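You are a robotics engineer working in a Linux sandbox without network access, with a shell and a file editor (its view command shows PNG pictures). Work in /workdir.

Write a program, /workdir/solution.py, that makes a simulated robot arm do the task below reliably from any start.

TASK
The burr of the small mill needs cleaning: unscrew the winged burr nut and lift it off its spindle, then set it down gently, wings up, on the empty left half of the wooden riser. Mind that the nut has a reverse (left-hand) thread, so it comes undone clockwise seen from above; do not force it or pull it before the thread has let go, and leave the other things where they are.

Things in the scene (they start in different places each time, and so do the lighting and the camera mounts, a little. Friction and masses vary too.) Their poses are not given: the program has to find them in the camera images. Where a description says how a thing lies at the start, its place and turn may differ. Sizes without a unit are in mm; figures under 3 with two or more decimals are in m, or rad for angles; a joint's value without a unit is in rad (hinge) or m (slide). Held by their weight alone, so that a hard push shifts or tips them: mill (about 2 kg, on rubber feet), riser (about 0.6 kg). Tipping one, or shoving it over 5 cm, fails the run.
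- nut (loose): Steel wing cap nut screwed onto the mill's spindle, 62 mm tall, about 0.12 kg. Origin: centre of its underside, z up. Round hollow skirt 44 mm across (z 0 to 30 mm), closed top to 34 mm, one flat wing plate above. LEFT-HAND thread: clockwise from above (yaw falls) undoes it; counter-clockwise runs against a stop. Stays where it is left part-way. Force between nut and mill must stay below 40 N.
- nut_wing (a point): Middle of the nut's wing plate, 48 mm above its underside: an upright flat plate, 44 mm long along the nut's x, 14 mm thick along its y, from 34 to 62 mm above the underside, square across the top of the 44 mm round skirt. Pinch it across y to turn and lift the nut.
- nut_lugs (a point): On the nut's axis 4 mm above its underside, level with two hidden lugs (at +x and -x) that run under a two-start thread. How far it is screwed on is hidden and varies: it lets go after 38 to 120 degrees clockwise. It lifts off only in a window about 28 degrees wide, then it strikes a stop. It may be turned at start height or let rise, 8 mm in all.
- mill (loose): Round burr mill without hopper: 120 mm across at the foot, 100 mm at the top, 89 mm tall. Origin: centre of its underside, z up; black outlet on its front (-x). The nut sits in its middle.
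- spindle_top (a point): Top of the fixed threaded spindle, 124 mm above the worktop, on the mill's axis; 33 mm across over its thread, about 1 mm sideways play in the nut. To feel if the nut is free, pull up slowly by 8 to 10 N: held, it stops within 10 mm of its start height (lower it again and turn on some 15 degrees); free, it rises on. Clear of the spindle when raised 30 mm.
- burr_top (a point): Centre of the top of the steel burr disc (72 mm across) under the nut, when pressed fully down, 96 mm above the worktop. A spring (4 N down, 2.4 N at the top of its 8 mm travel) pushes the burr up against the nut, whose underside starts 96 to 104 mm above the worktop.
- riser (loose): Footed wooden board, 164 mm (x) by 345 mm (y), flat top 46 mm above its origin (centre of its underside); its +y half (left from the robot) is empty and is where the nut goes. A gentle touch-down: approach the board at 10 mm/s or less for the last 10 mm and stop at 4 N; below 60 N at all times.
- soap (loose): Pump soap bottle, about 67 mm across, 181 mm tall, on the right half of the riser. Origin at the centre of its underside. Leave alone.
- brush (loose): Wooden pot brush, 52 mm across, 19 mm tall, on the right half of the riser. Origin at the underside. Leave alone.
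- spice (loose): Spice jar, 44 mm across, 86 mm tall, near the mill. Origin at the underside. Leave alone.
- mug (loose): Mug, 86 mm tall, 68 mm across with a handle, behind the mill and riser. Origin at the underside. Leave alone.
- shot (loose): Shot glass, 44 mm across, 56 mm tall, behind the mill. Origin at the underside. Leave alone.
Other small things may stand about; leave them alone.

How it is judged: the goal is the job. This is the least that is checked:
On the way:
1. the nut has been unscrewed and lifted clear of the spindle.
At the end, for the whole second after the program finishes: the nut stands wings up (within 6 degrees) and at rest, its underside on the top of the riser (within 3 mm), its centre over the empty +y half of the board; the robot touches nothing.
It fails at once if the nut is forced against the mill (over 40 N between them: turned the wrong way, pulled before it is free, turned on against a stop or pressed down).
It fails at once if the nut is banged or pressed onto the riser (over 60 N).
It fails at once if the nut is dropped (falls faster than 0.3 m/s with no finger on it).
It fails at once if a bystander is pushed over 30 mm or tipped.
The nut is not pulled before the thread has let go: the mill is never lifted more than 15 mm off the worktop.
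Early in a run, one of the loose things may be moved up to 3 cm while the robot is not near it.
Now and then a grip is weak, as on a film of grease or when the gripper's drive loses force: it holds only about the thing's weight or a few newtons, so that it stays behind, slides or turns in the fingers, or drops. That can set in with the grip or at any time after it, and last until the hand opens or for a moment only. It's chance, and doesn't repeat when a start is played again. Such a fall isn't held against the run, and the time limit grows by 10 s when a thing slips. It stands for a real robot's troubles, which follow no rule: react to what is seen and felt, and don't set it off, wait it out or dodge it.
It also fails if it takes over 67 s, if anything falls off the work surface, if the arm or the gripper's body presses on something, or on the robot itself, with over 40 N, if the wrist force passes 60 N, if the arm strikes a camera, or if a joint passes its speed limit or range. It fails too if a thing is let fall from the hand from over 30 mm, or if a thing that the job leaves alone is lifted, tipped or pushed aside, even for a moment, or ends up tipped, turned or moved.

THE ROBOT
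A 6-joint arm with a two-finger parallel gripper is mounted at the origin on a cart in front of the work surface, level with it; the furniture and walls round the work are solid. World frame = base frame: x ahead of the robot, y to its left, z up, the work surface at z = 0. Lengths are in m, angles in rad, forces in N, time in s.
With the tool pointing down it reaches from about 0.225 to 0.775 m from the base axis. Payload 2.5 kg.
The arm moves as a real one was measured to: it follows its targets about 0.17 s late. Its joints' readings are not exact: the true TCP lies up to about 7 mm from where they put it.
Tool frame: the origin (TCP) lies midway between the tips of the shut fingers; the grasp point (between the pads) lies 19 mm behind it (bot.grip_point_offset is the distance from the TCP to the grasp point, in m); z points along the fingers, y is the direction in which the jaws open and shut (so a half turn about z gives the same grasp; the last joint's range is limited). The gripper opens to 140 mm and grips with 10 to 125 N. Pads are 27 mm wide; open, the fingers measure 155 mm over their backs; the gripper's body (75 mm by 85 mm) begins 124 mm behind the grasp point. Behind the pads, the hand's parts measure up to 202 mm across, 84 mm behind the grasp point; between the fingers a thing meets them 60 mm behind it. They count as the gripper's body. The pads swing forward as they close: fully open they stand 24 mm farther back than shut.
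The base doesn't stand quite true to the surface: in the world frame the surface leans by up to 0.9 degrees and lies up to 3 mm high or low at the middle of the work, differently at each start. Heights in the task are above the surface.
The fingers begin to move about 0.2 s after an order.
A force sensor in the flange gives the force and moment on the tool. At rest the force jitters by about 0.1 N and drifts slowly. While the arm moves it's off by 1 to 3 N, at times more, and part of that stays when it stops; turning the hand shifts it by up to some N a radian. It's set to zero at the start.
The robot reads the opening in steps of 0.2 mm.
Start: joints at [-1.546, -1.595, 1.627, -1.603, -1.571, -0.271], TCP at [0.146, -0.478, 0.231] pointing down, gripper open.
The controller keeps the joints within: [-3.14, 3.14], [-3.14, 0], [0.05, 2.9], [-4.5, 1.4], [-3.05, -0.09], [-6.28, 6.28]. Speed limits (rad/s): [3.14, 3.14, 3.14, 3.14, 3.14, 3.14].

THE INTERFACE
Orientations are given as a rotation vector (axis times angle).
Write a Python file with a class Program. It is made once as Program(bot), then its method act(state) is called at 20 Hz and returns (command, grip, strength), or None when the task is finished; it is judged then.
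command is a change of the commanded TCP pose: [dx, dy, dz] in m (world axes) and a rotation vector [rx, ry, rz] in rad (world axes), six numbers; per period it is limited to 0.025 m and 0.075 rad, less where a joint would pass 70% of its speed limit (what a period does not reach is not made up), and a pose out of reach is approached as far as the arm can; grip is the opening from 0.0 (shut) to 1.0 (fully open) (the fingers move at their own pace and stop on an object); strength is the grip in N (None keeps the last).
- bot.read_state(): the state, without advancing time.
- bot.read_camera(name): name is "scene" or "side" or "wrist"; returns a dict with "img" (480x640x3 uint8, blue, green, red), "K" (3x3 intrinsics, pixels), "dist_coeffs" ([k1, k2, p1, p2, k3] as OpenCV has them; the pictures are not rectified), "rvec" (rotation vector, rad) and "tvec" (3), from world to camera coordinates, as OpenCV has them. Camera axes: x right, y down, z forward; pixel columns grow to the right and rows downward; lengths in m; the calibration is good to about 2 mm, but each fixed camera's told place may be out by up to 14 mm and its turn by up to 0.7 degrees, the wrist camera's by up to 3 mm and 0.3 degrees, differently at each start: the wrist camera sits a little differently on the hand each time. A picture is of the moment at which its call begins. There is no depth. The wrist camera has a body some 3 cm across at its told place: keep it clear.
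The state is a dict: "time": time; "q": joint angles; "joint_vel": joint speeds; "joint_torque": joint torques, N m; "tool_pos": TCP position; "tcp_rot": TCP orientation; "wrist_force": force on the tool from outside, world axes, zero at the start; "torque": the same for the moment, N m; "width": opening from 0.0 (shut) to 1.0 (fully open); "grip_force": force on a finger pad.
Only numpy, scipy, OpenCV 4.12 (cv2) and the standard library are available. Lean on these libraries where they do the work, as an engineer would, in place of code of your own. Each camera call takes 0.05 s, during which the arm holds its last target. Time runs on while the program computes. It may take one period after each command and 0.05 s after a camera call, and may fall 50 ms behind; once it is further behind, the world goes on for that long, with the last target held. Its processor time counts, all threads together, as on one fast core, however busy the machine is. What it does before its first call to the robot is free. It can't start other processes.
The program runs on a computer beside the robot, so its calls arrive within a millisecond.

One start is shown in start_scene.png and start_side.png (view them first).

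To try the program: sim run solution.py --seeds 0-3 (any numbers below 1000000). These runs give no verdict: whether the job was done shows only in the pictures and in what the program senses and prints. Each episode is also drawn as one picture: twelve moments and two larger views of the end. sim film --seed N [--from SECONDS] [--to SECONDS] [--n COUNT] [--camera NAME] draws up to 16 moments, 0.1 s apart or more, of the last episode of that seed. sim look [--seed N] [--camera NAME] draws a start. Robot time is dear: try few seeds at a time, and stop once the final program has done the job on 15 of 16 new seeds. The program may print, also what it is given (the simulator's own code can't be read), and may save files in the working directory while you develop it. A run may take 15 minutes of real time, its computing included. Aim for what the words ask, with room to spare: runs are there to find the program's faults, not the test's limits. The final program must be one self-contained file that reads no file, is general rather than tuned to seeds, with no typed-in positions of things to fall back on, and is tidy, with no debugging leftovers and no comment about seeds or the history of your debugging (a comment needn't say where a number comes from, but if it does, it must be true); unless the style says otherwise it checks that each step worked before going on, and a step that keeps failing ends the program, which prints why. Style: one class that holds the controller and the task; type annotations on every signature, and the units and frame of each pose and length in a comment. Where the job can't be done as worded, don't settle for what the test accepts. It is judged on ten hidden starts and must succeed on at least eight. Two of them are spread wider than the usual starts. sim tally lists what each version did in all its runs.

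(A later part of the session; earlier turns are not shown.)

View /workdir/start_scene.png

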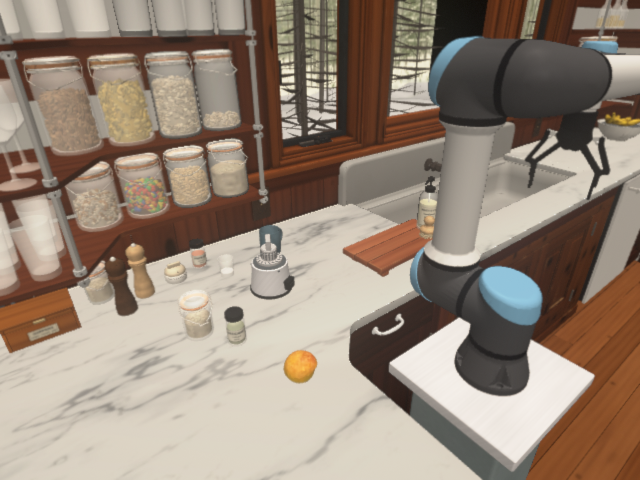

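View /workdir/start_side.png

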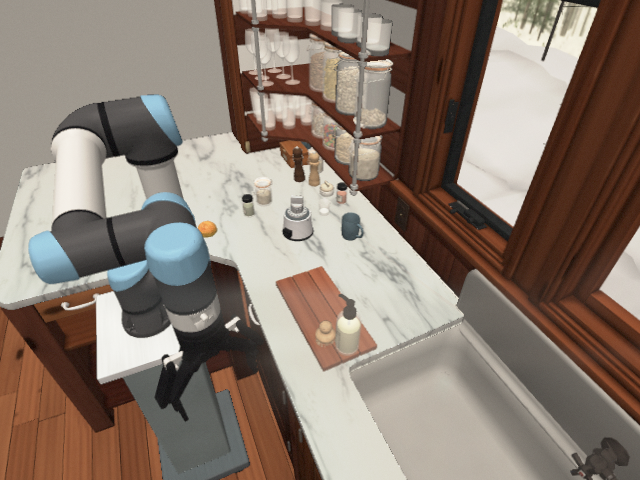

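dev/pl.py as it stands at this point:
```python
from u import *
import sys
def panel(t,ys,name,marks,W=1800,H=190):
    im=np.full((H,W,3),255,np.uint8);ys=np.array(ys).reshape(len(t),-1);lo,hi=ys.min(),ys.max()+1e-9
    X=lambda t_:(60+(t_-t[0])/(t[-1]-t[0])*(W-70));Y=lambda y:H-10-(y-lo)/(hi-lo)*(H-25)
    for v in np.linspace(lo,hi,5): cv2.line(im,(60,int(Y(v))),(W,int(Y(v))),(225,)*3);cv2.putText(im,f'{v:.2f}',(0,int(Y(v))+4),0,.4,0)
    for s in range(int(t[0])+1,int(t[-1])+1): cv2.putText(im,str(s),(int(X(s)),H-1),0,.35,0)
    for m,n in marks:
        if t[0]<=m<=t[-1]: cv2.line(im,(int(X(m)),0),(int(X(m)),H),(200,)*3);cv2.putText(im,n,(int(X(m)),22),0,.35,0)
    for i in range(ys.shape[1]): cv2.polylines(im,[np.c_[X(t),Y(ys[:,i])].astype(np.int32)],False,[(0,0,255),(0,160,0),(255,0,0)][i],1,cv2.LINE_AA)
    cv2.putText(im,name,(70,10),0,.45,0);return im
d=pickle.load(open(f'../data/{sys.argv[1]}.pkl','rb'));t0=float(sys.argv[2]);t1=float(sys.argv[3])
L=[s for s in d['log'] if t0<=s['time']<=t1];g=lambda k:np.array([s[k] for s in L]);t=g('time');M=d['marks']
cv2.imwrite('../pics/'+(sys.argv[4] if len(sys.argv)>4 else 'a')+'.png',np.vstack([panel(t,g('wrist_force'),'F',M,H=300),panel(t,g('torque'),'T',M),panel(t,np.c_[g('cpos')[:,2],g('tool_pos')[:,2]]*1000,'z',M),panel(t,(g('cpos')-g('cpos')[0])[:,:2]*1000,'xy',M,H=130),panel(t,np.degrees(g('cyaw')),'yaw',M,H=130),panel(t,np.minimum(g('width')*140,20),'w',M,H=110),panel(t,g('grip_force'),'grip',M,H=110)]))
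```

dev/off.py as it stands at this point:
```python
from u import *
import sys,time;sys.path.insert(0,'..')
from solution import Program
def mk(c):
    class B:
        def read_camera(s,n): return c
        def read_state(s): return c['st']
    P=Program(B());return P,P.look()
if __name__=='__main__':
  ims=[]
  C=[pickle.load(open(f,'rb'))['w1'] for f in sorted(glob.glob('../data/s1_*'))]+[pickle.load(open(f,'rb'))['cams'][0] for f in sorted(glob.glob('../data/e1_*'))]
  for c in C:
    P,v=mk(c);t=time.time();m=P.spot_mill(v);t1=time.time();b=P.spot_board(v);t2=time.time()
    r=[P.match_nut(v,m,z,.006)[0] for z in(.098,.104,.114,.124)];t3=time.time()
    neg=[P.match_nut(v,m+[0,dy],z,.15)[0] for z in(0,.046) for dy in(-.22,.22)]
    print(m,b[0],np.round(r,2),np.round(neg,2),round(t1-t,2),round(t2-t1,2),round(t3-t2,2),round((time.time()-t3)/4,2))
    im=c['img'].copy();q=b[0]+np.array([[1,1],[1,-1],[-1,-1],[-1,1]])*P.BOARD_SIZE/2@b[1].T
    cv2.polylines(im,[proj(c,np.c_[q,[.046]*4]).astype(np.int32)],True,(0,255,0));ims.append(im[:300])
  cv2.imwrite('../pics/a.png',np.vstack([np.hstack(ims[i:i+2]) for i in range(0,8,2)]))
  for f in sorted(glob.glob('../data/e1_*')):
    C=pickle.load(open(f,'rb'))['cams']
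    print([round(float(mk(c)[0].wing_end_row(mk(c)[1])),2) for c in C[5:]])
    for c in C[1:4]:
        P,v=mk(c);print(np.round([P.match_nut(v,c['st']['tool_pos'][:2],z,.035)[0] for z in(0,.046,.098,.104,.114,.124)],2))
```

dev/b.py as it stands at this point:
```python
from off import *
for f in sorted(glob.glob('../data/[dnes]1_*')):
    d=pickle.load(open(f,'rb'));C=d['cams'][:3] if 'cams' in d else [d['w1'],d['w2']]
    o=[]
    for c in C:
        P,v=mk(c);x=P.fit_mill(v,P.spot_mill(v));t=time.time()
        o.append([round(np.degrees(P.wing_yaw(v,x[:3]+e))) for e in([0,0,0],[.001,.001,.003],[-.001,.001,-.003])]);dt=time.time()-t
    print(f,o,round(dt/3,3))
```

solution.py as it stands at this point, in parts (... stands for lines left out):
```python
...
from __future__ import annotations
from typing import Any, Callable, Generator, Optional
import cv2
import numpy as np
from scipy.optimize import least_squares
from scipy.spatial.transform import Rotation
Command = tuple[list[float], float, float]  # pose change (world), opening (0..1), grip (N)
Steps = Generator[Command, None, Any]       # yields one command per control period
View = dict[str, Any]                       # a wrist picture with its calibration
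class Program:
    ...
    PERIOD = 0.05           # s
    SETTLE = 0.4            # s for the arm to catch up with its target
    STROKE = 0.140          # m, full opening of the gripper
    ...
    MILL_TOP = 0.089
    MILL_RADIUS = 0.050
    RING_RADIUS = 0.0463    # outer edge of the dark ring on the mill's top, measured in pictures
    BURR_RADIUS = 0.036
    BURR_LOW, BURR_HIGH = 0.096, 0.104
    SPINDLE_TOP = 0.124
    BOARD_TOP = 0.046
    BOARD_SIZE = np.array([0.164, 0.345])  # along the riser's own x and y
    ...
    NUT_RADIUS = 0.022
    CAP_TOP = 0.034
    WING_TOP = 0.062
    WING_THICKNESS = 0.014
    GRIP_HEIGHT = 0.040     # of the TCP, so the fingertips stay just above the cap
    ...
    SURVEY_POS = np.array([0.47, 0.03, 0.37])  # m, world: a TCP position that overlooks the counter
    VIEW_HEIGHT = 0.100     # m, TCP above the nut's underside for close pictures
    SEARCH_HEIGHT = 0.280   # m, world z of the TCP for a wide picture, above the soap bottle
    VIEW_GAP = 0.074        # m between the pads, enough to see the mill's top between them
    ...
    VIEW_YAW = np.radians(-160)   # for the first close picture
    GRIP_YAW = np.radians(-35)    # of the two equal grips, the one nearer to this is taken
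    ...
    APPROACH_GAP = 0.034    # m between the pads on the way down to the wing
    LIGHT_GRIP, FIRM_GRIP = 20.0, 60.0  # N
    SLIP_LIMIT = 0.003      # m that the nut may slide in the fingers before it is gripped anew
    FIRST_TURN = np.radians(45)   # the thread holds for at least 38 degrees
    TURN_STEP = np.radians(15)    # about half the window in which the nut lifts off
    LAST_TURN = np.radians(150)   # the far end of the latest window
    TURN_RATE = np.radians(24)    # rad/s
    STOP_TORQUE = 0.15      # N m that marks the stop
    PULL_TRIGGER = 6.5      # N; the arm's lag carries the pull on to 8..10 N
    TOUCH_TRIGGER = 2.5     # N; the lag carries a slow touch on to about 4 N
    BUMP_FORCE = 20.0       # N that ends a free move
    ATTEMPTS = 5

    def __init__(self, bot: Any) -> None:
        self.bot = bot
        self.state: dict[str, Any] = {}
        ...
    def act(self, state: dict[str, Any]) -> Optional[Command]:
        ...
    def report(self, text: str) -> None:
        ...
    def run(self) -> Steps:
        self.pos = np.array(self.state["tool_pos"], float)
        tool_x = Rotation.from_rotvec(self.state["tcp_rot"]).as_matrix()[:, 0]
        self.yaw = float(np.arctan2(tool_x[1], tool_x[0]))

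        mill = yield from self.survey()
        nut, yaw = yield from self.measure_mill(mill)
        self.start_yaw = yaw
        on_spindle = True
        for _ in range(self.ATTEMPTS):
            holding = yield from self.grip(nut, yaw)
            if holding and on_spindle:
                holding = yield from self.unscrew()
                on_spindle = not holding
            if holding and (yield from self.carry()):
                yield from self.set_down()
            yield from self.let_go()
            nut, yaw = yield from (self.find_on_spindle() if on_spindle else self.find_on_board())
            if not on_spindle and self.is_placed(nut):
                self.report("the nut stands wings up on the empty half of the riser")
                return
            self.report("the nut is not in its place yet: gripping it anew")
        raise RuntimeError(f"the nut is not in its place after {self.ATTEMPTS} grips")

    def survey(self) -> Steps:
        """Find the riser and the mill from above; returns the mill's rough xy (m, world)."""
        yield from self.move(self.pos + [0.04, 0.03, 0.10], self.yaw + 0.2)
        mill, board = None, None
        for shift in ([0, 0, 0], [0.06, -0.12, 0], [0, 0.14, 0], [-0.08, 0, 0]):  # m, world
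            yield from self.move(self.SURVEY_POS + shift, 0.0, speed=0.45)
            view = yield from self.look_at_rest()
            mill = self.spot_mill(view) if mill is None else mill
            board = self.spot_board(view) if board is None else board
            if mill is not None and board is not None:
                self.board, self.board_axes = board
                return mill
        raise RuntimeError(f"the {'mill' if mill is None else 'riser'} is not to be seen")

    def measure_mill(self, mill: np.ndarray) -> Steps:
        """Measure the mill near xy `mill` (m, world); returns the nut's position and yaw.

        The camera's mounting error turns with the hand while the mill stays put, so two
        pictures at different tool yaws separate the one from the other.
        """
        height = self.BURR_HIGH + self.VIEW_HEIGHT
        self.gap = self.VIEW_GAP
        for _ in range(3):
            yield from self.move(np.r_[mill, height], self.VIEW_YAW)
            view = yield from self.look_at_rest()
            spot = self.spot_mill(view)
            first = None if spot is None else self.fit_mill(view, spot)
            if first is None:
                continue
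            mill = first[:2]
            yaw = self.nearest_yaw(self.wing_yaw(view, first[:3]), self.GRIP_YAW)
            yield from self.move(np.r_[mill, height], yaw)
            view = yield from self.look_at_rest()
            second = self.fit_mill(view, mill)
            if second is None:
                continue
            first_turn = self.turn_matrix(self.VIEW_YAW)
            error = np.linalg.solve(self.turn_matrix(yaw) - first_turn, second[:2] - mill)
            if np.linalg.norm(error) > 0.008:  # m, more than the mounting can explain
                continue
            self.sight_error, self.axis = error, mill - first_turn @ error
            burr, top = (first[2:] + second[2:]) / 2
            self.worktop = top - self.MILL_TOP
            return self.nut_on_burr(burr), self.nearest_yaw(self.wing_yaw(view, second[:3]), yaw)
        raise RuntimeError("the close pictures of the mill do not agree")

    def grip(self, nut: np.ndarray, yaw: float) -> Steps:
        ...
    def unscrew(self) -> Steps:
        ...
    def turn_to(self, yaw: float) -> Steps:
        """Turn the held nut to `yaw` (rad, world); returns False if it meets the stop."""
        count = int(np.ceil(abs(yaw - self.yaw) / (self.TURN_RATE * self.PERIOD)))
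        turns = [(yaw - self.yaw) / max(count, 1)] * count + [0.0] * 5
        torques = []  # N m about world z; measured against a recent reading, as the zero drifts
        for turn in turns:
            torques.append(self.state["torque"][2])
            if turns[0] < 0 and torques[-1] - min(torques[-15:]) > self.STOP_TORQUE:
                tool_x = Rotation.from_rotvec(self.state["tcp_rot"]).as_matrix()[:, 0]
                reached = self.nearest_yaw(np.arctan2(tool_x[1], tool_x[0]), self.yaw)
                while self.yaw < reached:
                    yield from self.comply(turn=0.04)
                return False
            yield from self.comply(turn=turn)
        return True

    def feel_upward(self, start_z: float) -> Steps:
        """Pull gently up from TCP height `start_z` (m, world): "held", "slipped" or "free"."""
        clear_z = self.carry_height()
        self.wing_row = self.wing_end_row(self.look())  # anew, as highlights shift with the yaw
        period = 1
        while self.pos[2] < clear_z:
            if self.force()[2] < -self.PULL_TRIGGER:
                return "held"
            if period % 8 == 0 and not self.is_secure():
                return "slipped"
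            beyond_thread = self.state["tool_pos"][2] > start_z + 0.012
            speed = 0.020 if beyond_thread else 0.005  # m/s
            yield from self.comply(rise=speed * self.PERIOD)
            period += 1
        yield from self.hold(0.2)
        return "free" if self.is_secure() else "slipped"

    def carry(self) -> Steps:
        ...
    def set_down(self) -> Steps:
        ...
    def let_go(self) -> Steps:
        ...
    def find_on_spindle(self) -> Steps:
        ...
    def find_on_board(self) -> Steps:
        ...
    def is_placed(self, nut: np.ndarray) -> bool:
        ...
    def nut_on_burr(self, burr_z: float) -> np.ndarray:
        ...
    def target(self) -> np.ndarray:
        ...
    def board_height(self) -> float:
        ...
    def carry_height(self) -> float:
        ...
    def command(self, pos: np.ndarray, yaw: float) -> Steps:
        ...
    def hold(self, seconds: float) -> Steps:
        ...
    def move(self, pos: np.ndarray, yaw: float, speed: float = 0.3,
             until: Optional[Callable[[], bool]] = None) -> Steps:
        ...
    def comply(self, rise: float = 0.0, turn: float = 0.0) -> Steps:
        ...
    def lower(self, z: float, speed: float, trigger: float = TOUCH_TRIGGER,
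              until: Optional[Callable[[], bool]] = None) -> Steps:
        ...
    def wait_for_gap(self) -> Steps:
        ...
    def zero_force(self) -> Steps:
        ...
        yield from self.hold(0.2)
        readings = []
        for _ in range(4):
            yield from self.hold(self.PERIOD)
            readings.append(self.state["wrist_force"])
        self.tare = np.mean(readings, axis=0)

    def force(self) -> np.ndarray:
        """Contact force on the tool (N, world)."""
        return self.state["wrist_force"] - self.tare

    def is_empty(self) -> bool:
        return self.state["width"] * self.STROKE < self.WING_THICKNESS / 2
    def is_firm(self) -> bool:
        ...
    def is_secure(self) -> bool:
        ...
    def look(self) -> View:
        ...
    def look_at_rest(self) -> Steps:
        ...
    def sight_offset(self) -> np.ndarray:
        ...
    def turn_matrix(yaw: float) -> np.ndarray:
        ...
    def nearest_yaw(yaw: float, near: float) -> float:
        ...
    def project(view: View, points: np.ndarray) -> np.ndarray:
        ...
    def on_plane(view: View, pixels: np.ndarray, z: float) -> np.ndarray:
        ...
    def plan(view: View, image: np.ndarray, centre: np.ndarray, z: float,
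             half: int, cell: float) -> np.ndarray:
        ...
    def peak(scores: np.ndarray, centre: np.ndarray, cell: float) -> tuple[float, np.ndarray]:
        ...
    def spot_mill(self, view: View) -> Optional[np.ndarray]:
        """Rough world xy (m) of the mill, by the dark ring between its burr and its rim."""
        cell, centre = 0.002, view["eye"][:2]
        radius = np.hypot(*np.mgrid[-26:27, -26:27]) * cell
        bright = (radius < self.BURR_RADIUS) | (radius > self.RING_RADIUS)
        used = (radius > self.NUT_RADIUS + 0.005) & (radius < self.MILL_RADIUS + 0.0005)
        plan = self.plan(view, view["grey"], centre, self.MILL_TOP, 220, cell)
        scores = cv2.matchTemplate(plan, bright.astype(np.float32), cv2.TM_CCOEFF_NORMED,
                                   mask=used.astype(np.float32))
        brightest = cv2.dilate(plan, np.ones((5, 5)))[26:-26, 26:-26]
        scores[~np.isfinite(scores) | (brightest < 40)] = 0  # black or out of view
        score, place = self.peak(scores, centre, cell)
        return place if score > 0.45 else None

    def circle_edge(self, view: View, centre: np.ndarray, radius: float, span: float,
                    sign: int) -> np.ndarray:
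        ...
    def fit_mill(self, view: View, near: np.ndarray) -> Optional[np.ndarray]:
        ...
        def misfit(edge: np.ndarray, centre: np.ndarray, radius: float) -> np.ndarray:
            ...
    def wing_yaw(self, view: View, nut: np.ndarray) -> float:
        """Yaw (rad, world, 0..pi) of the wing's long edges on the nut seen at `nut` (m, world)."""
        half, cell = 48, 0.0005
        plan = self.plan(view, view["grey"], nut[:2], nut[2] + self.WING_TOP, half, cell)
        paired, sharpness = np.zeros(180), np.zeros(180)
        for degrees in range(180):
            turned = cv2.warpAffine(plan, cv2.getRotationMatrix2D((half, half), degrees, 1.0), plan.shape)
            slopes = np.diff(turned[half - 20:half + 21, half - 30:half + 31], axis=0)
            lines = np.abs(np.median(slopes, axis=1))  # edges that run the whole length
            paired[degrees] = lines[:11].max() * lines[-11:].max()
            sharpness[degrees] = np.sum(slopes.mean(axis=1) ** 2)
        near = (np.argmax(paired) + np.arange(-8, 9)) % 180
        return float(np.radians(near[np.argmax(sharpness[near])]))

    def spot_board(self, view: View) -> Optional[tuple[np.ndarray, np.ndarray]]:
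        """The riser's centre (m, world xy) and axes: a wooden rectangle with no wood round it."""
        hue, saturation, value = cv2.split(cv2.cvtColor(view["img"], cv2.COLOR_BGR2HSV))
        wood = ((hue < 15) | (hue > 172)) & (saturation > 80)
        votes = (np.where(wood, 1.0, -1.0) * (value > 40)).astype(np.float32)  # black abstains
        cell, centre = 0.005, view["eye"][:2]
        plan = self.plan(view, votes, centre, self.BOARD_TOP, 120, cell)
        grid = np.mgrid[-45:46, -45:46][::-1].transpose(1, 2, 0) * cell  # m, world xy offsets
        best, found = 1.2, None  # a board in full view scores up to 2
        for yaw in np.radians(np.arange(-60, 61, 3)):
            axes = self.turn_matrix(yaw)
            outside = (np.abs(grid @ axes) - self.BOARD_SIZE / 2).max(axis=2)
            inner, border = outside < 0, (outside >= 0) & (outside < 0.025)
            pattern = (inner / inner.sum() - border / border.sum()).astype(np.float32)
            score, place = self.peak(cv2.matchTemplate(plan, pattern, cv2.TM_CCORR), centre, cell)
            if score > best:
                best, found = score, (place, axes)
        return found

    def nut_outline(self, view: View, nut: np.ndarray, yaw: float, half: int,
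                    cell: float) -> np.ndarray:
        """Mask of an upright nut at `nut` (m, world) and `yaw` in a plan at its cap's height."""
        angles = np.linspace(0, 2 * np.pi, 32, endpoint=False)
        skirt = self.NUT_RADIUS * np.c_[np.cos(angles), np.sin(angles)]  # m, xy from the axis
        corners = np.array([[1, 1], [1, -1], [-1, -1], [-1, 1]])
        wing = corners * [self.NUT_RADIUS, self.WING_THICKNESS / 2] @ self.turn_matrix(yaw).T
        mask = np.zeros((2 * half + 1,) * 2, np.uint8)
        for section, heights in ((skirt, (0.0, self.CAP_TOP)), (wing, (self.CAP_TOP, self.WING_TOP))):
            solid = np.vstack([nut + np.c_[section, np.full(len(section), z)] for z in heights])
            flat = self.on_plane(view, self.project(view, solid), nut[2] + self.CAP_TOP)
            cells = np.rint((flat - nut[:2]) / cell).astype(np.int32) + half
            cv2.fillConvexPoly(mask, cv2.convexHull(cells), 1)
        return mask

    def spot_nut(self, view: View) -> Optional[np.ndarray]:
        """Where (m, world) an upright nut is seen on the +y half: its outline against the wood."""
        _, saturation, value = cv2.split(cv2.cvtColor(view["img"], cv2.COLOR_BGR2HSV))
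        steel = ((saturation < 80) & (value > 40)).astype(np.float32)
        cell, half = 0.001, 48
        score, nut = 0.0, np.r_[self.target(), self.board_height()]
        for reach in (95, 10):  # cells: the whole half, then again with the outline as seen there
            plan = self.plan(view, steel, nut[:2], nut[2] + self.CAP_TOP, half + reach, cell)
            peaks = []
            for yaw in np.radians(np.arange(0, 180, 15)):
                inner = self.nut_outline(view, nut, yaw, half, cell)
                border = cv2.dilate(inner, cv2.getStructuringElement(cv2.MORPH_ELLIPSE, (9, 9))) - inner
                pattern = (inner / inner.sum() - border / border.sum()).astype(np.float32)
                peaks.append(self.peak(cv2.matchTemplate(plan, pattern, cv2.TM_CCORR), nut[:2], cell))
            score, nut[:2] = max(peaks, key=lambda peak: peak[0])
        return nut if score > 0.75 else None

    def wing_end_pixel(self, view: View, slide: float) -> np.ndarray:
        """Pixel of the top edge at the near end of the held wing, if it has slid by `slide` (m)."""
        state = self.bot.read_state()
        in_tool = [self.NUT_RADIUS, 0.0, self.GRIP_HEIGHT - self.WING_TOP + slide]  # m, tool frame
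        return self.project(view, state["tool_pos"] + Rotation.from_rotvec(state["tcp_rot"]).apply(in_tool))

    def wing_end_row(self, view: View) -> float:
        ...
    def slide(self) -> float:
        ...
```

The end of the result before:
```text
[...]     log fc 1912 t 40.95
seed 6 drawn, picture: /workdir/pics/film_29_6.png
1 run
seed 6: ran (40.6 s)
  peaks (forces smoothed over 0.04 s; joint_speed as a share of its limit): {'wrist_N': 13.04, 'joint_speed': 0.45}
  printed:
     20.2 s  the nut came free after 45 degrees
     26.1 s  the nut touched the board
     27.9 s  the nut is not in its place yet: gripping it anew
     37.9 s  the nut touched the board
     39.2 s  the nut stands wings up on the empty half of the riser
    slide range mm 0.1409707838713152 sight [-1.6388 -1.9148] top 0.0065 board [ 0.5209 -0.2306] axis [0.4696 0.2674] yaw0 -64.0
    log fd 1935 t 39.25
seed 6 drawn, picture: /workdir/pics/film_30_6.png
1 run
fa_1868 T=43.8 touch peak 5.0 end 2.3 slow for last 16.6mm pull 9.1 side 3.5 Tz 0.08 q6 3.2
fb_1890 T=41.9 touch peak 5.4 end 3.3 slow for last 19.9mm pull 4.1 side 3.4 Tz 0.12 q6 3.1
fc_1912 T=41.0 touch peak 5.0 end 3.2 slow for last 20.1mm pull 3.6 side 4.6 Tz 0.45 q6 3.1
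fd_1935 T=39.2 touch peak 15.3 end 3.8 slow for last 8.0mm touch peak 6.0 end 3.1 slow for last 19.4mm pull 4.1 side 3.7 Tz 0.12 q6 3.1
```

```bash
cd /workdir/dev; python3 pl.py fc_1912 12 30 b;python3 pl.py fd_1935 22 29 c
```

View /workdir/pics/b.png

View /workdir/pics/c.png

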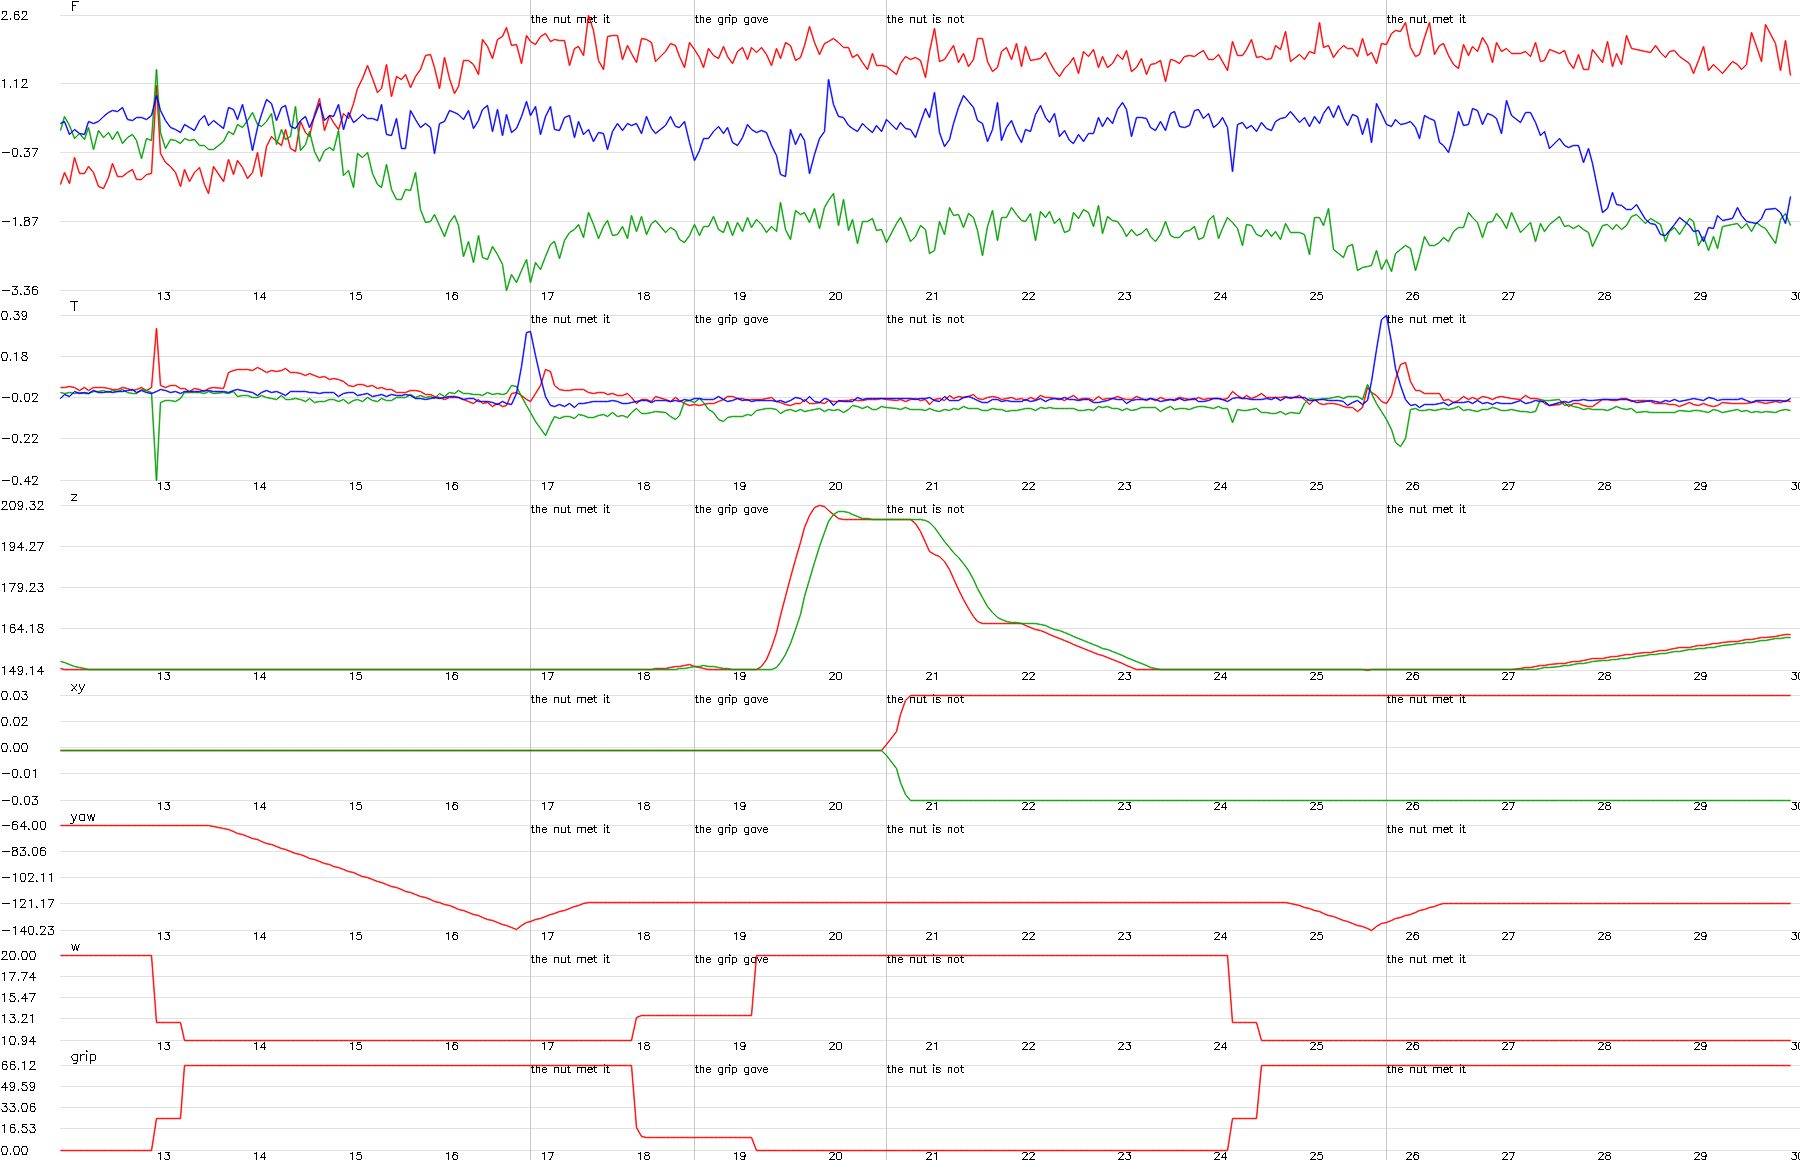

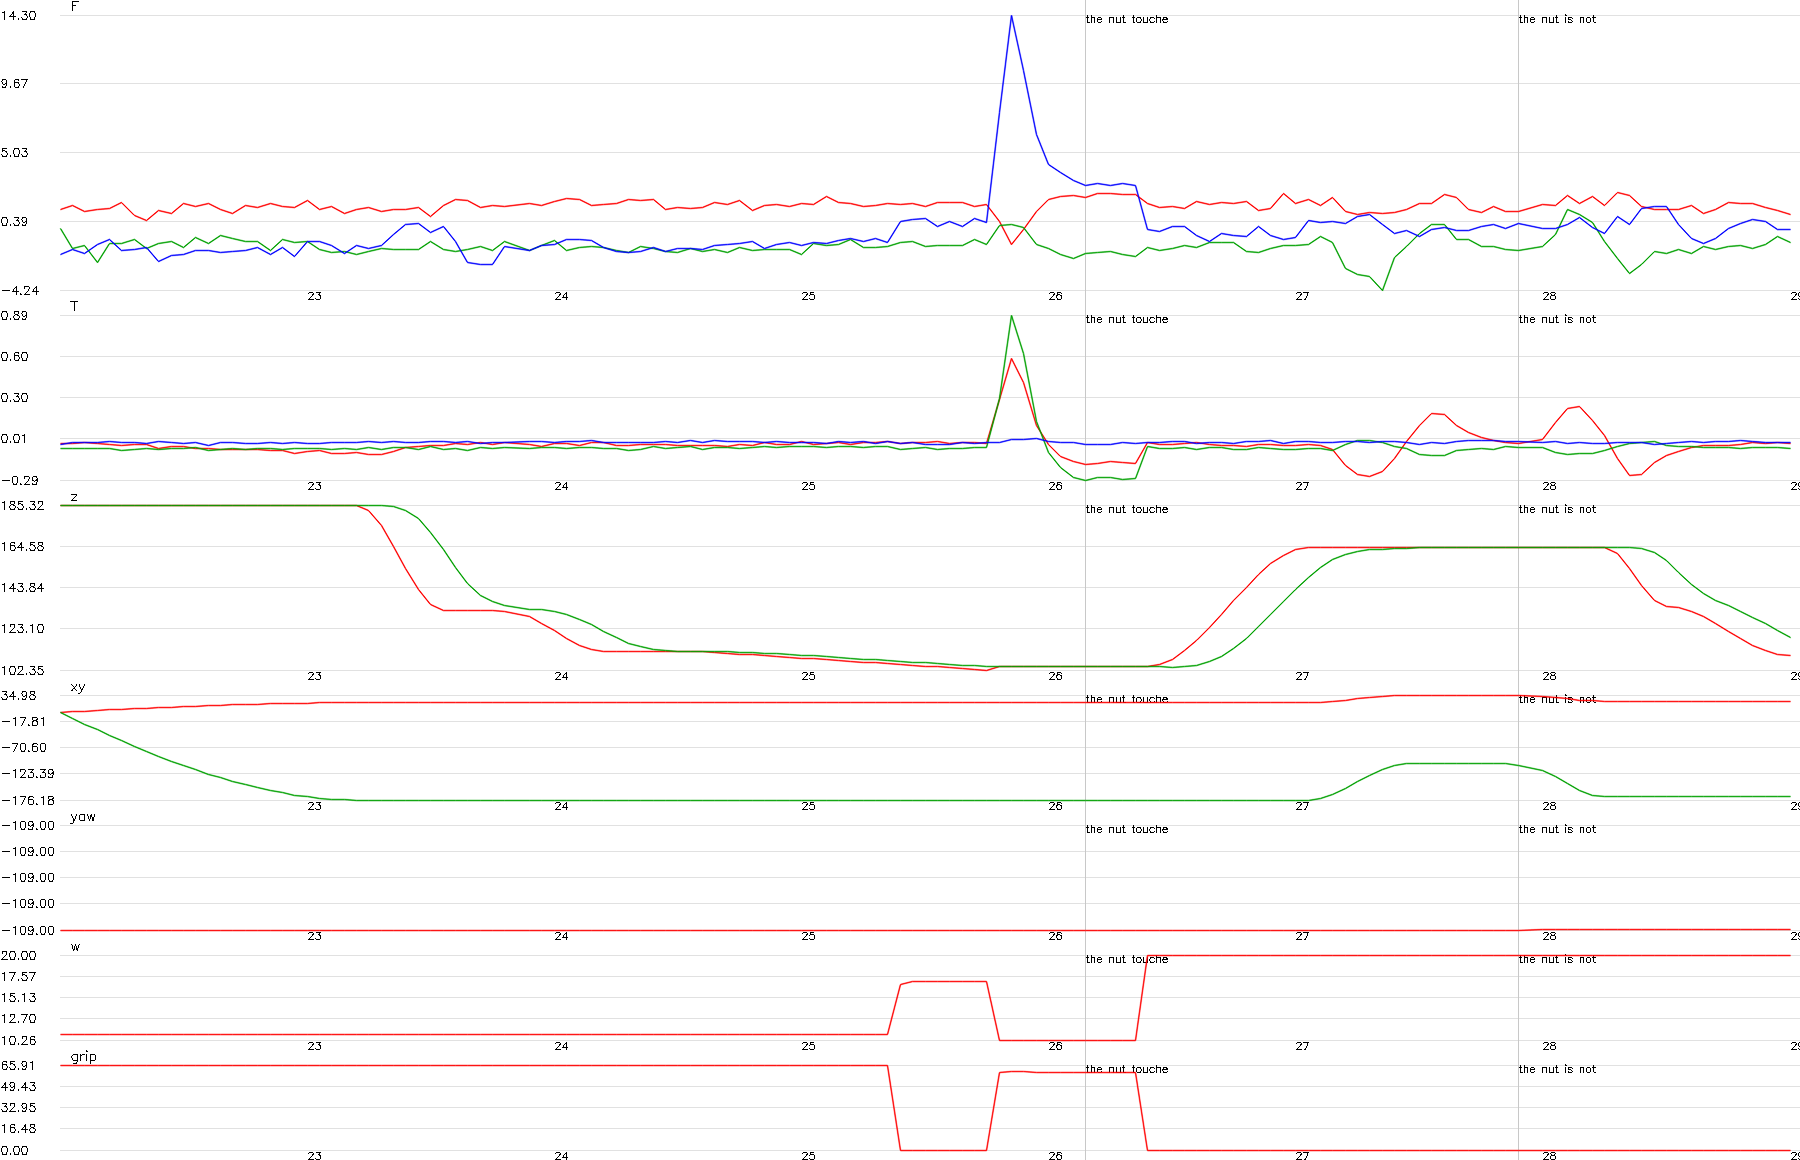

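```bash
cd /workdir; cat > dev/ed.py <<'E'
s=open('solution.py').read()
def rep(a,b):
    global s
    assert s.count(a)==1,a
    s=s.replace(a,b)
rep("# N; the lag carries a slow touch on to about 4 N","# N, set below the 4 N asked for because the arm stops late")
rep("# N; the arm's lag carries the pull on to 8..10 N","# N; the arm's lag carries the pull on to about 9 N")
rep("first = None if spot is None else self.fit_mill(view, spot)","first = self.fit_mill(view, mill if spot is None else spot)")
rep('''            turned = cv2.warpAffine(plan, cv2.getRotationMatrix2D((half, half), degrees, 1.0), plan.shape)
''','''            turn = cv2.getRotationMatrix2D((half, half), degrees, 1.0)
            turned = cv2.warpAffine(plan, turn, plan.shape)
''')
rep('''        for section, heights in ((skirt, (0.0, self.CAP_TOP)), (wing, (self.CAP_TOP, self.WING_TOP))):
''','''        for section, *heights in ((skirt, 0.0, self.CAP_TOP), (wing, self.CAP_TOP, self.WING_TOP)):
''')
rep('''                border = cv2.dilate(inner, cv2.getStructuringElement(cv2.MORPH_ELLIPSE, (9, 9))) - inner
''','''                border = cv2.dilate(inner, disc) - inner
''')
rep('''        cell, half = 0.001, 48
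''','''        cell, half = 0.001, 48  # m, cells
        disc = cv2.getStructuringElement(cv2.MORPH_ELLIPSE, (9, 9))
''')
rep('''                peaks.append(self.peak(cv2.matchTemplate(plan, pattern, cv2.TM_CCORR), nut[:2], cell))
''','''                scores = cv2.matchTemplate(plan, pattern, cv2.TM_CCORR)
                peaks.append(self.peak(scores, nut[:2], cell))
''')
rep('''        return self.project(view, state["tool_pos"] + Rotation.from_rotvec(state["tcp_rot"]).apply(in_tool))
''','''        in_world = state["tool_pos"] + Rotation.from_rotvec(state["tcp_rot"]).apply(in_tool)
        return self.project(view, in_world)
''')
rep('''        tool_x = Rotation.from_rotvec(self.state["tcp_rot"]).as_matrix()[:, 0]
        self.yaw = float(np.arctan2(tool_x[1], tool_x[0]))
''','''        self.yaw = self.read_yaw()
''')
rep('''                tool_x = Rotation.from_rotvec(self.state["tcp_rot"]).as_matrix()[:, 0]
                reached = self.nearest_yaw(np.arctan2(tool_x[1], tool_x[0]), self.yaw)
''','''                reached = self.nearest_yaw(self.read_yaw(), self.yaw)
''')
rep('''    def force(self)''','''    def read_yaw(self) -> float:
        """The tool's yaw (rad, world, -pi..pi) as the joints read it."""
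        tool_x = Rotation.from_rotvec(self.state["tcp_rot"]).as_matrix()[:, 0]
        return float(np.arctan2(tool_x[1], tool_x[0]))

    def force(self)''')
rep('''        yield from self.move(self.pos + [0.04, 0.03, 0.10], self.yaw + 0.2)
''','''        yield from self.move(self.pos + [0.04, 0.03, 0.10], self.yaw + 0.2)  # up, over the soap
''')
rep('''        height = self.BURR_HIGH + self.VIEW_HEIGHT
''','''        height = self.BURR_HIGH + self.VIEW_HEIGHT  # m, world z of the TCP
''')
rep("        clear_z = self.carry_height()\n","        clear_z = self.carry_height()  # m, world z of the TCP\n")
rep("        cell, centre = 0.002, view[\"eye\"][:2]\n","        cell, centre = 0.002, view[\"eye\"][:2]  # m; m, world xy\n")
rep("        cell, centre = 0.005, view[\"eye\"][:2]\n","        cell, centre = 0.005, view[\"eye\"][:2]  # m; m, world xy\n")
rep("        half, cell = 48, 0.0005\n","        half, cell = 48, 0.0005  # cells, m\n")
open('solution.py','w').write(s)
E
python3 dev/ed.py; awk 'length>100' solution.py; cd dev; cat > b.py <<'E'
from off import *
pk=Program.peak
for f in sorted(glob.glob('../data/n2_*')+glob.glob('../data/f[ab]_*')+glob.glob('../data/d1_*')):
    C=pickle.load(open(f,'rb'))['cams'];o=[]
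    for gain in(1,.55,1.3):
      for i in(0,1):
        c=dict(C[i],img=np.clip(C[i]['img']*float(gain),0,255).astype(np.uint8))
        P,v=mk(c);S=[];P.peak=lambda *a:(S.append(pk(*a)),S[-1])[1]
        m=P.spot_mill(v);o.append(round(S[0][0],2))
        if i==0: S.clear();P.spot_board(v);o.append(round(max(s[0] for s in S),2))
        else: x=P.fit_mill(v,m);o.append((round(x[2]*1e3,1).item(),round(np.degrees(P.wing_yaw(v,x[:3])))))
    print(f[8:],o)
E
python3 b.py; sed -n 1,330p ../solution.py
```

```text
d1_1465.pkl [0.57, 1.59, 0.67, (109.0, 116), 0.57, 1.59, 0.67, (109.0, 116), 0.56, 1.6, 0.66, (108.8, 116)]
d1_1468.pkl [0.64, 1.66, 0.71, (104.2, 107), 0.64, 1.65, 0.71, (104.2, 107), 0.65, 1.66, 0.72, (103.7, 107)]
d1_1469.pkl [0.49, 1.63, 0.67, (104.3, 138), 0.49, 1.62, 0.67, (104.3, 138), 0.48, 1.63, 0.67, (103.8, 138)]
d1_1475.pkl [0.76, 1.58, 0.63, (102.1, 138), 0.76, 1.55, 0.63, (102.0, 138), 0.77, 1.57, 0.64, (101.7, 138)]
fa_1868.pkl [0.71, 1.64, 0.75, (103.5, 105), 0.71, 1.62, 0.75, (103.5, 105), 0.71, 1.64, 0.75, (103.1, 105)]
fb_1890.pkl [0.57, 1.59, 0.7, (109.3, 115), 0.57, 1.59, 0.7, (109.3, 115), 0.56, 1.6, 0.69, (108.7, 115)]
n2_1687.pkl [0.62, 1.67, 0.74, (102.9, 102), 0.62, 1.66, 0.74, (102.8, 102), 0.62, 1.67, 0.75, (102.3, 102)]
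n2_1688.pkl [0.49, 1.63, 0.68, (103.7, 138), 0.49, 1.62, 0.68, (103.7, 138), 0.48, 1.63, 0.68, (103.2, 138)]
n2_1692.pkl [0.53, 1.67, 0.7, (93.7, 97), 0.53, 1.67, 0.7, (93.7, 97), 0.53, 1.67, 0.71, (93.3, 97)]
"""Unscrew the mill's left-hand wing nut and stand it on the empty half of the riser.

Lengths are in m, angles in rad, forces in N, times in s. Positions are in the world (base)
frame as the joint readings give it, unless a comment says otherwise. The tool always points
down; its yaw is the heading of the tool's x axis, which lies along the wing when it is gripped.
The nut's position is that of the centre of its underside.
"""
from __future__ import annotations

from typing import Any, Callable, Generator, Optional

import cv2
import numpy as np
from scipy.optimize import least_squares
from scipy.spatial.transform import Rotation

Command = tuple[list[float], float, float]  # pose change (world), opening (0..1), grip (N)
Steps = Generator[Command, None, Any]       # yields one command per control period
View = dict[str, Any]                       # a wrist picture with its calibration


class Program:
    """The controller and the task; each step is a generator that act() advances."""

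    PERIOD = 0.05           # s
    SETTLE = 0.4            # s for the arm to catch up with its target
    STROKE = 0.140          # m, full opening of the gripper

    # The things: radii and sizes in m, heights in m above the worktop.
    MILL_TOP = 0.089
    MILL_RADIUS = 0.050
    RING_RADIUS = 0.0463    # outer edge of the dark ring on the mill's top, measured in pictures
    BURR_RADIUS = 0.036
    BURR_LOW, BURR_HIGH = 0.096, 0.104
    SPINDLE_TOP = 0.124
    BOARD_TOP = 0.046
    BOARD_SIZE = np.array([0.164, 0.345])  # along the riser's own x and y
    # The nut: m, heights above its underside.
    NUT_RADIUS = 0.022
    CAP_TOP = 0.034
    WING_TOP = 0.062
    WING_THICKNESS = 0.014
    GRIP_HEIGHT = 0.040     # of the TCP, so the fingertips stay just above the cap

    # Looking.
    SURVEY_POS = np.array([0.47, 0.03, 0.37])  # m, world: a TCP position that overlooks the counter
    VIEW_HEIGHT = 0.100     # m, TCP above the nut's underside for close pictures
    SEARCH_HEIGHT = 0.280   # m, world z of the TCP for a wide picture, above the soap bottle
    VIEW_GAP = 0.074        # m between the pads, enough to see the mill's top between them
    # The camera stands out along the tool's x; these yaws keep it away from the shelves ahead.
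    VIEW_YAW = np.radians(-160)   # for the first close picture
    GRIP_YAW = np.radians(-35)    # of the two equal grips, the one nearer to this is taken

    # Handling.
    APPROACH_GAP = 0.034    # m between the pads on the way down to the wing
    LIGHT_GRIP, FIRM_GRIP = 20.0, 60.0  # N
    SLIP_LIMIT = 0.003      # m that the nut may slide in the fingers before it is gripped anew
    FIRST_TURN = np.radians(45)   # the thread holds for at least 38 degrees
    TURN_STEP = np.radians(15)    # about half the window in which the nut lifts off
    LAST_TURN = np.radians(150)   # the far end of the latest window
    TURN_RATE = np.radians(24)    # rad/s
    STOP_TORQUE = 0.15      # N m that marks the stop
    PULL_TRIGGER = 6.5      # N; the arm's lag carries the pull on to about 9 N
    TOUCH_TRIGGER = 2.5     # N, set below the 4 N asked for because the arm stops late
    BUMP_FORCE = 20.0       # N that ends a free move
    ATTEMPTS = 5

    def __init__(self, bot: Any) -> None:
        self.bot = bot
        self.state: dict[str, Any] = {}
        self.pos = np.zeros(3)        # m, world: commanded TCP position
        self.yaw = 0.0                # rad, world: commanded tool yaw
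        self.gap = self.STROKE        # m, commanded opening
        self.strength = self.LIGHT_GRIP
        self.tare = np.zeros(3)       # N, world: force reading that counts as no contact
        self.axis = np.zeros(2)       # m, world xy of the spindle
        self.worktop = 0.0            # m, world z of the worktop under the mill
        self.board = np.zeros(2)      # m, world xy of the riser's centre
        self.board_axes = np.eye(2)   # columns: the riser's x and y in the world
        self.sight_error = np.zeros(2)  # m, offset of what the camera sees; world xy at yaw 0
        self.start_yaw = 0.0          # rad, world: the wing's yaw before any turning
        self.wing_row = 0.0           # px: picture row of the held wing's end, to tell a slide by
        self.steps = self.run()

    def act(self, state: dict[str, Any]) -> Optional[Command]:
        self.state = state
        try:
            return next(self.steps, None)
        except RuntimeError as reason:
            print(f"Stopped at {state['time']:.1f} s: {reason}")
            return None

    def report(self, text: str) -> None:
        print(f"{self.state['time']:5.1f} s  {text}")

    # ------------------------------------------------------------------ the task

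    def run(self) -> Steps:
        self.pos = np.array(self.state["tool_pos"], float)
        self.yaw = self.read_yaw()

        mill = yield from self.survey()
        nut, yaw = yield from self.measure_mill(mill)
        self.start_yaw = yaw
        on_spindle = True
        for _ in range(self.ATTEMPTS):
            holding = yield from self.grip(nut, yaw)
            if holding and on_spindle:
                holding = yield from self.unscrew()
                on_spindle = not holding
            if holding and (yield from self.carry()):
                yield from self.set_down()
            yield from self.let_go()
            nut, yaw = yield from (self.find_on_spindle() if on_spindle else self.find_on_board())
            if not on_spindle and self.is_placed(nut):
                self.report("the nut stands wings up on the empty half of the riser")
                return
            self.report("the nut is not in its place yet: gripping it anew")
        raise RuntimeError(f"the nut is not in its place after {self.ATTEMPTS} grips")

    def survey(self) -> Steps:
        """Find the riser and the mill from above; returns the mill's rough xy (m, world)."""
        yield from self.move(self.pos + [0.04, 0.03, 0.10], self.yaw + 0.2)  # up, over the soap
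        mill, board = None, None
        for shift in ([0, 0, 0], [0.06, -0.12, 0], [0, 0.14, 0], [-0.08, 0, 0]):  # m, world
            yield from self.move(self.SURVEY_POS + shift, 0.0, speed=0.45)
            view = yield from self.look_at_rest()
            mill = self.spot_mill(view) if mill is None else mill
            board = self.spot_board(view) if board is None else board
            if mill is not None and board is not None:
                self.board, self.board_axes = board
                return mill
        raise RuntimeError(f"the {'mill' if mill is None else 'riser'} is not to be seen")

    def measure_mill(self, mill: np.ndarray) -> Steps:
        """Measure the mill near xy `mill` (m, world); returns the nut's position and yaw.

        The camera's mounting error turns with the hand while the mill stays put, so two
        pictures at different tool yaws separate the one from the other.
        """
        height = self.BURR_HIGH + self.VIEW_HEIGHT  # m, world z of the TCP
        self.gap = self.VIEW_GAP
        for _ in range(3):
            yield from self.move(np.r_[mill, height], self.VIEW_YAW)
            view = yield from self.look_at_rest()
            spot = self.spot_mill(view)
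            first = self.fit_mill(view, mill if spot is None else spot)
            if first is None:
                continue
            mill = first[:2]
            yaw = self.nearest_yaw(self.wing_yaw(view, first[:3]), self.GRIP_YAW)
            yield from self.move(np.r_[mill, height], yaw)
            view = yield from self.look_at_rest()
            second = self.fit_mill(view, mill)
            if second is None:
                continue
            first_turn = self.turn_matrix(self.VIEW_YAW)
            error = np.linalg.solve(self.turn_matrix(yaw) - first_turn, second[:2] - mill)
            if np.linalg.norm(error) > 0.008:  # m, more than the mounting can explain
                continue
            self.sight_error, self.axis = error, mill - first_turn @ error
            burr, top = (first[2:] + second[2:]) / 2
            self.worktop = top - self.MILL_TOP
            return self.nut_on_burr(burr), self.nearest_yaw(self.wing_yaw(view, second[:3]), yaw)
        raise RuntimeError("the close pictures of the mill do not agree")

    def grip(self, nut: np.ndarray, yaw: float) -> Steps:
        """Pinch the wing of the nut at `nut` (m, world) and `yaw`; returns whether it is held."""
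        self.gap = self.APPROACH_GAP
        yield from self.move(np.r_[nut[:2], self.pos[2]], yaw)
        yield from self.move(nut + [0, 0, self.WING_TOP + 0.020], yaw)
        yield from self.wait_for_gap()
        yield from self.move(nut + [0, 0, self.GRIP_HEIGHT + 0.017], yaw, speed=0.08)
        yield from self.zero_force()
        if (yield from self.lower(nut[2] + self.GRIP_HEIGHT, 0.014)):
            yield from self.move(self.pos + [0, 0, 0.004], yaw)  # the tips met the cap
        yield from self.zero_force()
        self.gap = 0.0
        for strength, seconds in ((self.LIGHT_GRIP, 0.55), (self.FIRM_GRIP, 0.35)):
            self.strength = strength
            for _ in range(round(seconds / self.PERIOD)):
                yield from self.comply()
        self.wing_row = self.wing_end_row(self.look())
        if not self.is_firm():
            self.report("the grip on the wing is not firm")
            return False
        return True

    def unscrew(self) -> Steps:
        """Turn clockwise in steps, feeling after each whether the nut rises.

        Returns True with the nut clear of the spindle, False with it left there after a slip.
        """
        start_z = self.pos[2]  # m, world z of the TCP
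        goal = min(self.yaw, self.start_yaw - self.FIRST_TURN)
        stops = 0
        while stops < 2 and self.start_yaw - goal < self.LAST_TURN + self.TURN_STEP / 2:
            if not (yield from self.turn_to(goal)):
                self.report("the nut met its stop: turning back into the window")
                stops += 1
                yield from self.turn_to(self.yaw + self.TURN_STEP)
                yield from self.zero_force()
            outcome = yield from self.feel_upward(start_z)
            if outcome == "free":
                turned = np.degrees(self.start_yaw - self.yaw)
                self.report(f"the nut came free after {turned:.0f} degrees")
                return True
            if outcome == "slipped":
                self.report("the grip gave way on the spindle")
                yield from self.lower(start_z, 0.010, trigger=5.0, until=self.is_empty)
                return False
            # Held: lower it until the thread is unloaded; the thread lets it rise as it turns.
            relaxed = np.clip(self.state["tool_pos"][2] - 0.003, start_z, start_z + 0.007)
            yield from self.move(np.r_[self.pos[:2], relaxed], self.yaw, speed=0.03)
            goal = self.yaw - self.TURN_STEP
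        yield from self.let_go()
        raise RuntimeError("the thread did not let go")

    def turn_to(self, yaw: float) -> Steps:
        """Turn the held nut to `yaw` (rad, world); returns False if it meets the stop."""
        count = int(np.ceil(abs(yaw - self.yaw) / (self.TURN_RATE * self.PERIOD)))
        turns = [(yaw - self.yaw) / max(count, 1)] * count + [0.0] * 5
        torques = []  # N m about world z; measured against a recent reading, as the zero drifts
        for turn in turns:
            torques.append(self.state["torque"][2])
            if turns[0] < 0 and torques[-1] - min(torques[-15:]) > self.STOP_TORQUE:
                reached = self.nearest_yaw(self.read_yaw(), self.yaw)
                while self.yaw < reached:
                    yield from self.comply(turn=0.04)
                return False
            yield from self.comply(turn=turn)
        return True

    def feel_upward(self, start_z: float) -> Steps:
        """Pull gently up from TCP height `start_z` (m, world): "held", "slipped" or "free"."""
        clear_z = self.carry_height()  # m, world z of the TCP
        self.wing_row = self.wing_end_row(self.look())  # anew, as highlights shift with the yaw
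        period = 1
        while self.pos[2] < clear_z:
            if self.force()[2] < -self.PULL_TRIGGER:
                return "held"
            if period % 8 == 0 and not self.is_secure():
                return "slipped"
            beyond_thread = self.state["tool_pos"][2] > start_z + 0.012
            speed = 0.020 if beyond_thread else 0.005  # m/s
            yield from self.comply(rise=speed * self.PERIOD)
            period += 1
        yield from self.hold(0.2)
        return "free" if self.is_secure() else "slipped"

    def carry(self) -> Steps:
        """Bring the nut over the middle of the board's empty half; returns whether it is held."""
        target = self.target()
        hover = self.board_height() + self.GRIP_HEIGHT + 0.040  # m, world z of the TCP
        height = max(self.pos[2], hover)
        for point in (np.r_[self.pos[:2], height], np.r_[target, height], np.r_[target, hover]):
            yield from self.move(point, self.yaw, speed=0.25, until=self.is_empty)
            if self.is_empty():
                self.report("the nut slipped out of the fingers")
                return False
        return True

    def set_down(self) -> Steps:
        """Lower the nut until it touches the board, allowing for any slide in the fingers."""
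        yield from self.hold(0.2)
        touch_z = self.board_height() + self.GRIP_HEIGHT  # m, world z of the TCP
        # The slow 10 mm, and 9 mm for the lean of the worktop and the arm's errors.
        slow_z = touch_z + np.clip(self.slide(), 0.0, 0.021) + 0.019
        yield from self.move(np.r_[self.pos[:2], slow_z], self.yaw, speed=0.08)
        yield from self.zero_force()
        touched = ((yield from self.lower(slow_z - 0.012, 0.008, until=self.is_empty))
                   or (yield from self.lower(touch_z - 0.014, 0.004, until=self.is_empty)))
        if touched:
            self.report("the nut touched the board")
        elif self.is_empty():
            self.report("the nut slipped out just above the board")
        else:
            raise RuntimeError("the board is not under the nut; keeping hold of it")

    def let_go(self) -> Steps:
        """Open the fingers and rise clear of the wing."""
        self.gap, self.strength = self.APPROACH_GAP, self.LIGHT_GRIP
        yield from self.hold(0.2)
        yield from self.wait_for_gap()
        yield from self.move(self.pos + [0, 0, self.VIEW_HEIGHT - self.GRIP_HEIGHT], self.yaw, 0.15)

    def find_on_spindle(self) -> Steps:
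        """Look again at the nut left on the spindle; returns its position (m, world) and yaw."""
        self.gap = self.VIEW_GAP
        yield from self.move(np.r_[self.axis, self.BURR_HIGH + self.VIEW_HEIGHT], self.yaw)
        for _ in range(3):
            view = yield from self.look_at_rest()
            seen = self.fit_mill(view, self.axis + self.sight_offset())
            if seen is not None:
                self.axis = seen[:2] - self.sight_offset()
                yaw = self.nearest_yaw(self.wing_yaw(view, seen[:3]), self.yaw)
                return self.nut_on_burr(seen[2]), yaw
        raise RuntimeError("the top of the mill is not to be seen; the nut may lie across it")

    def find_on_board(self) -> Steps:
        """Look for the nut standing on the board; returns its position (m, world) and yaw."""
        self.gap = self.VIEW_GAP
        for height in (self.pos[2], self.SEARCH_HEIGHT):
            yield from self.move(np.r_[self.target(), height], self.yaw)
            view = yield from self.look_at_rest()
            seen = self.spot_nut(view)
            if seen is not None:
                yaw = self.nearest_yaw(self.wing_yaw(view, seen), self.yaw)
                return seen - [*self.sight_offset(), 0.0], yaw
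            self.gap = self.STROKE
        raise RuntimeError("the nut does not stand on the board: it fell beside it or on its side")

    def is_placed(self, nut: np.ndarray) -> bool:
        """Whether a nut on the board at `nut` (m, world) is wholly on its +y half."""
        x, y = (nut[:2] - self.board) @ self.board_axes  # m, riser frame
        half_x, half_y = self.BOARD_SIZE / 2 - self.NUT_RADIUS
        return bool(abs(x) < half_x and self.NUT_RADIUS < y < half_y)

    def nut_on_burr(self, burr_z: float) -> np.ndarray:
        """The nut's position (m, world) when the burr is seen at world `burr_z` (m)."""
        height = np.clip(burr_z - self.worktop, self.BURR_LOW, self.BURR_HIGH)
        return np.r_[self.axis, self.worktop + height]

    def target(self) -> np.ndarray:
        """World xy (m) of the middle of the board's +y half."""
        return self.board + self.board_axes[:, 1] * self.BOARD_SIZE[1] / 4

    def board_height(self) -> float:
        """World z (m) of the riser's top."""
        return self.worktop + self.BOARD_TOP
```

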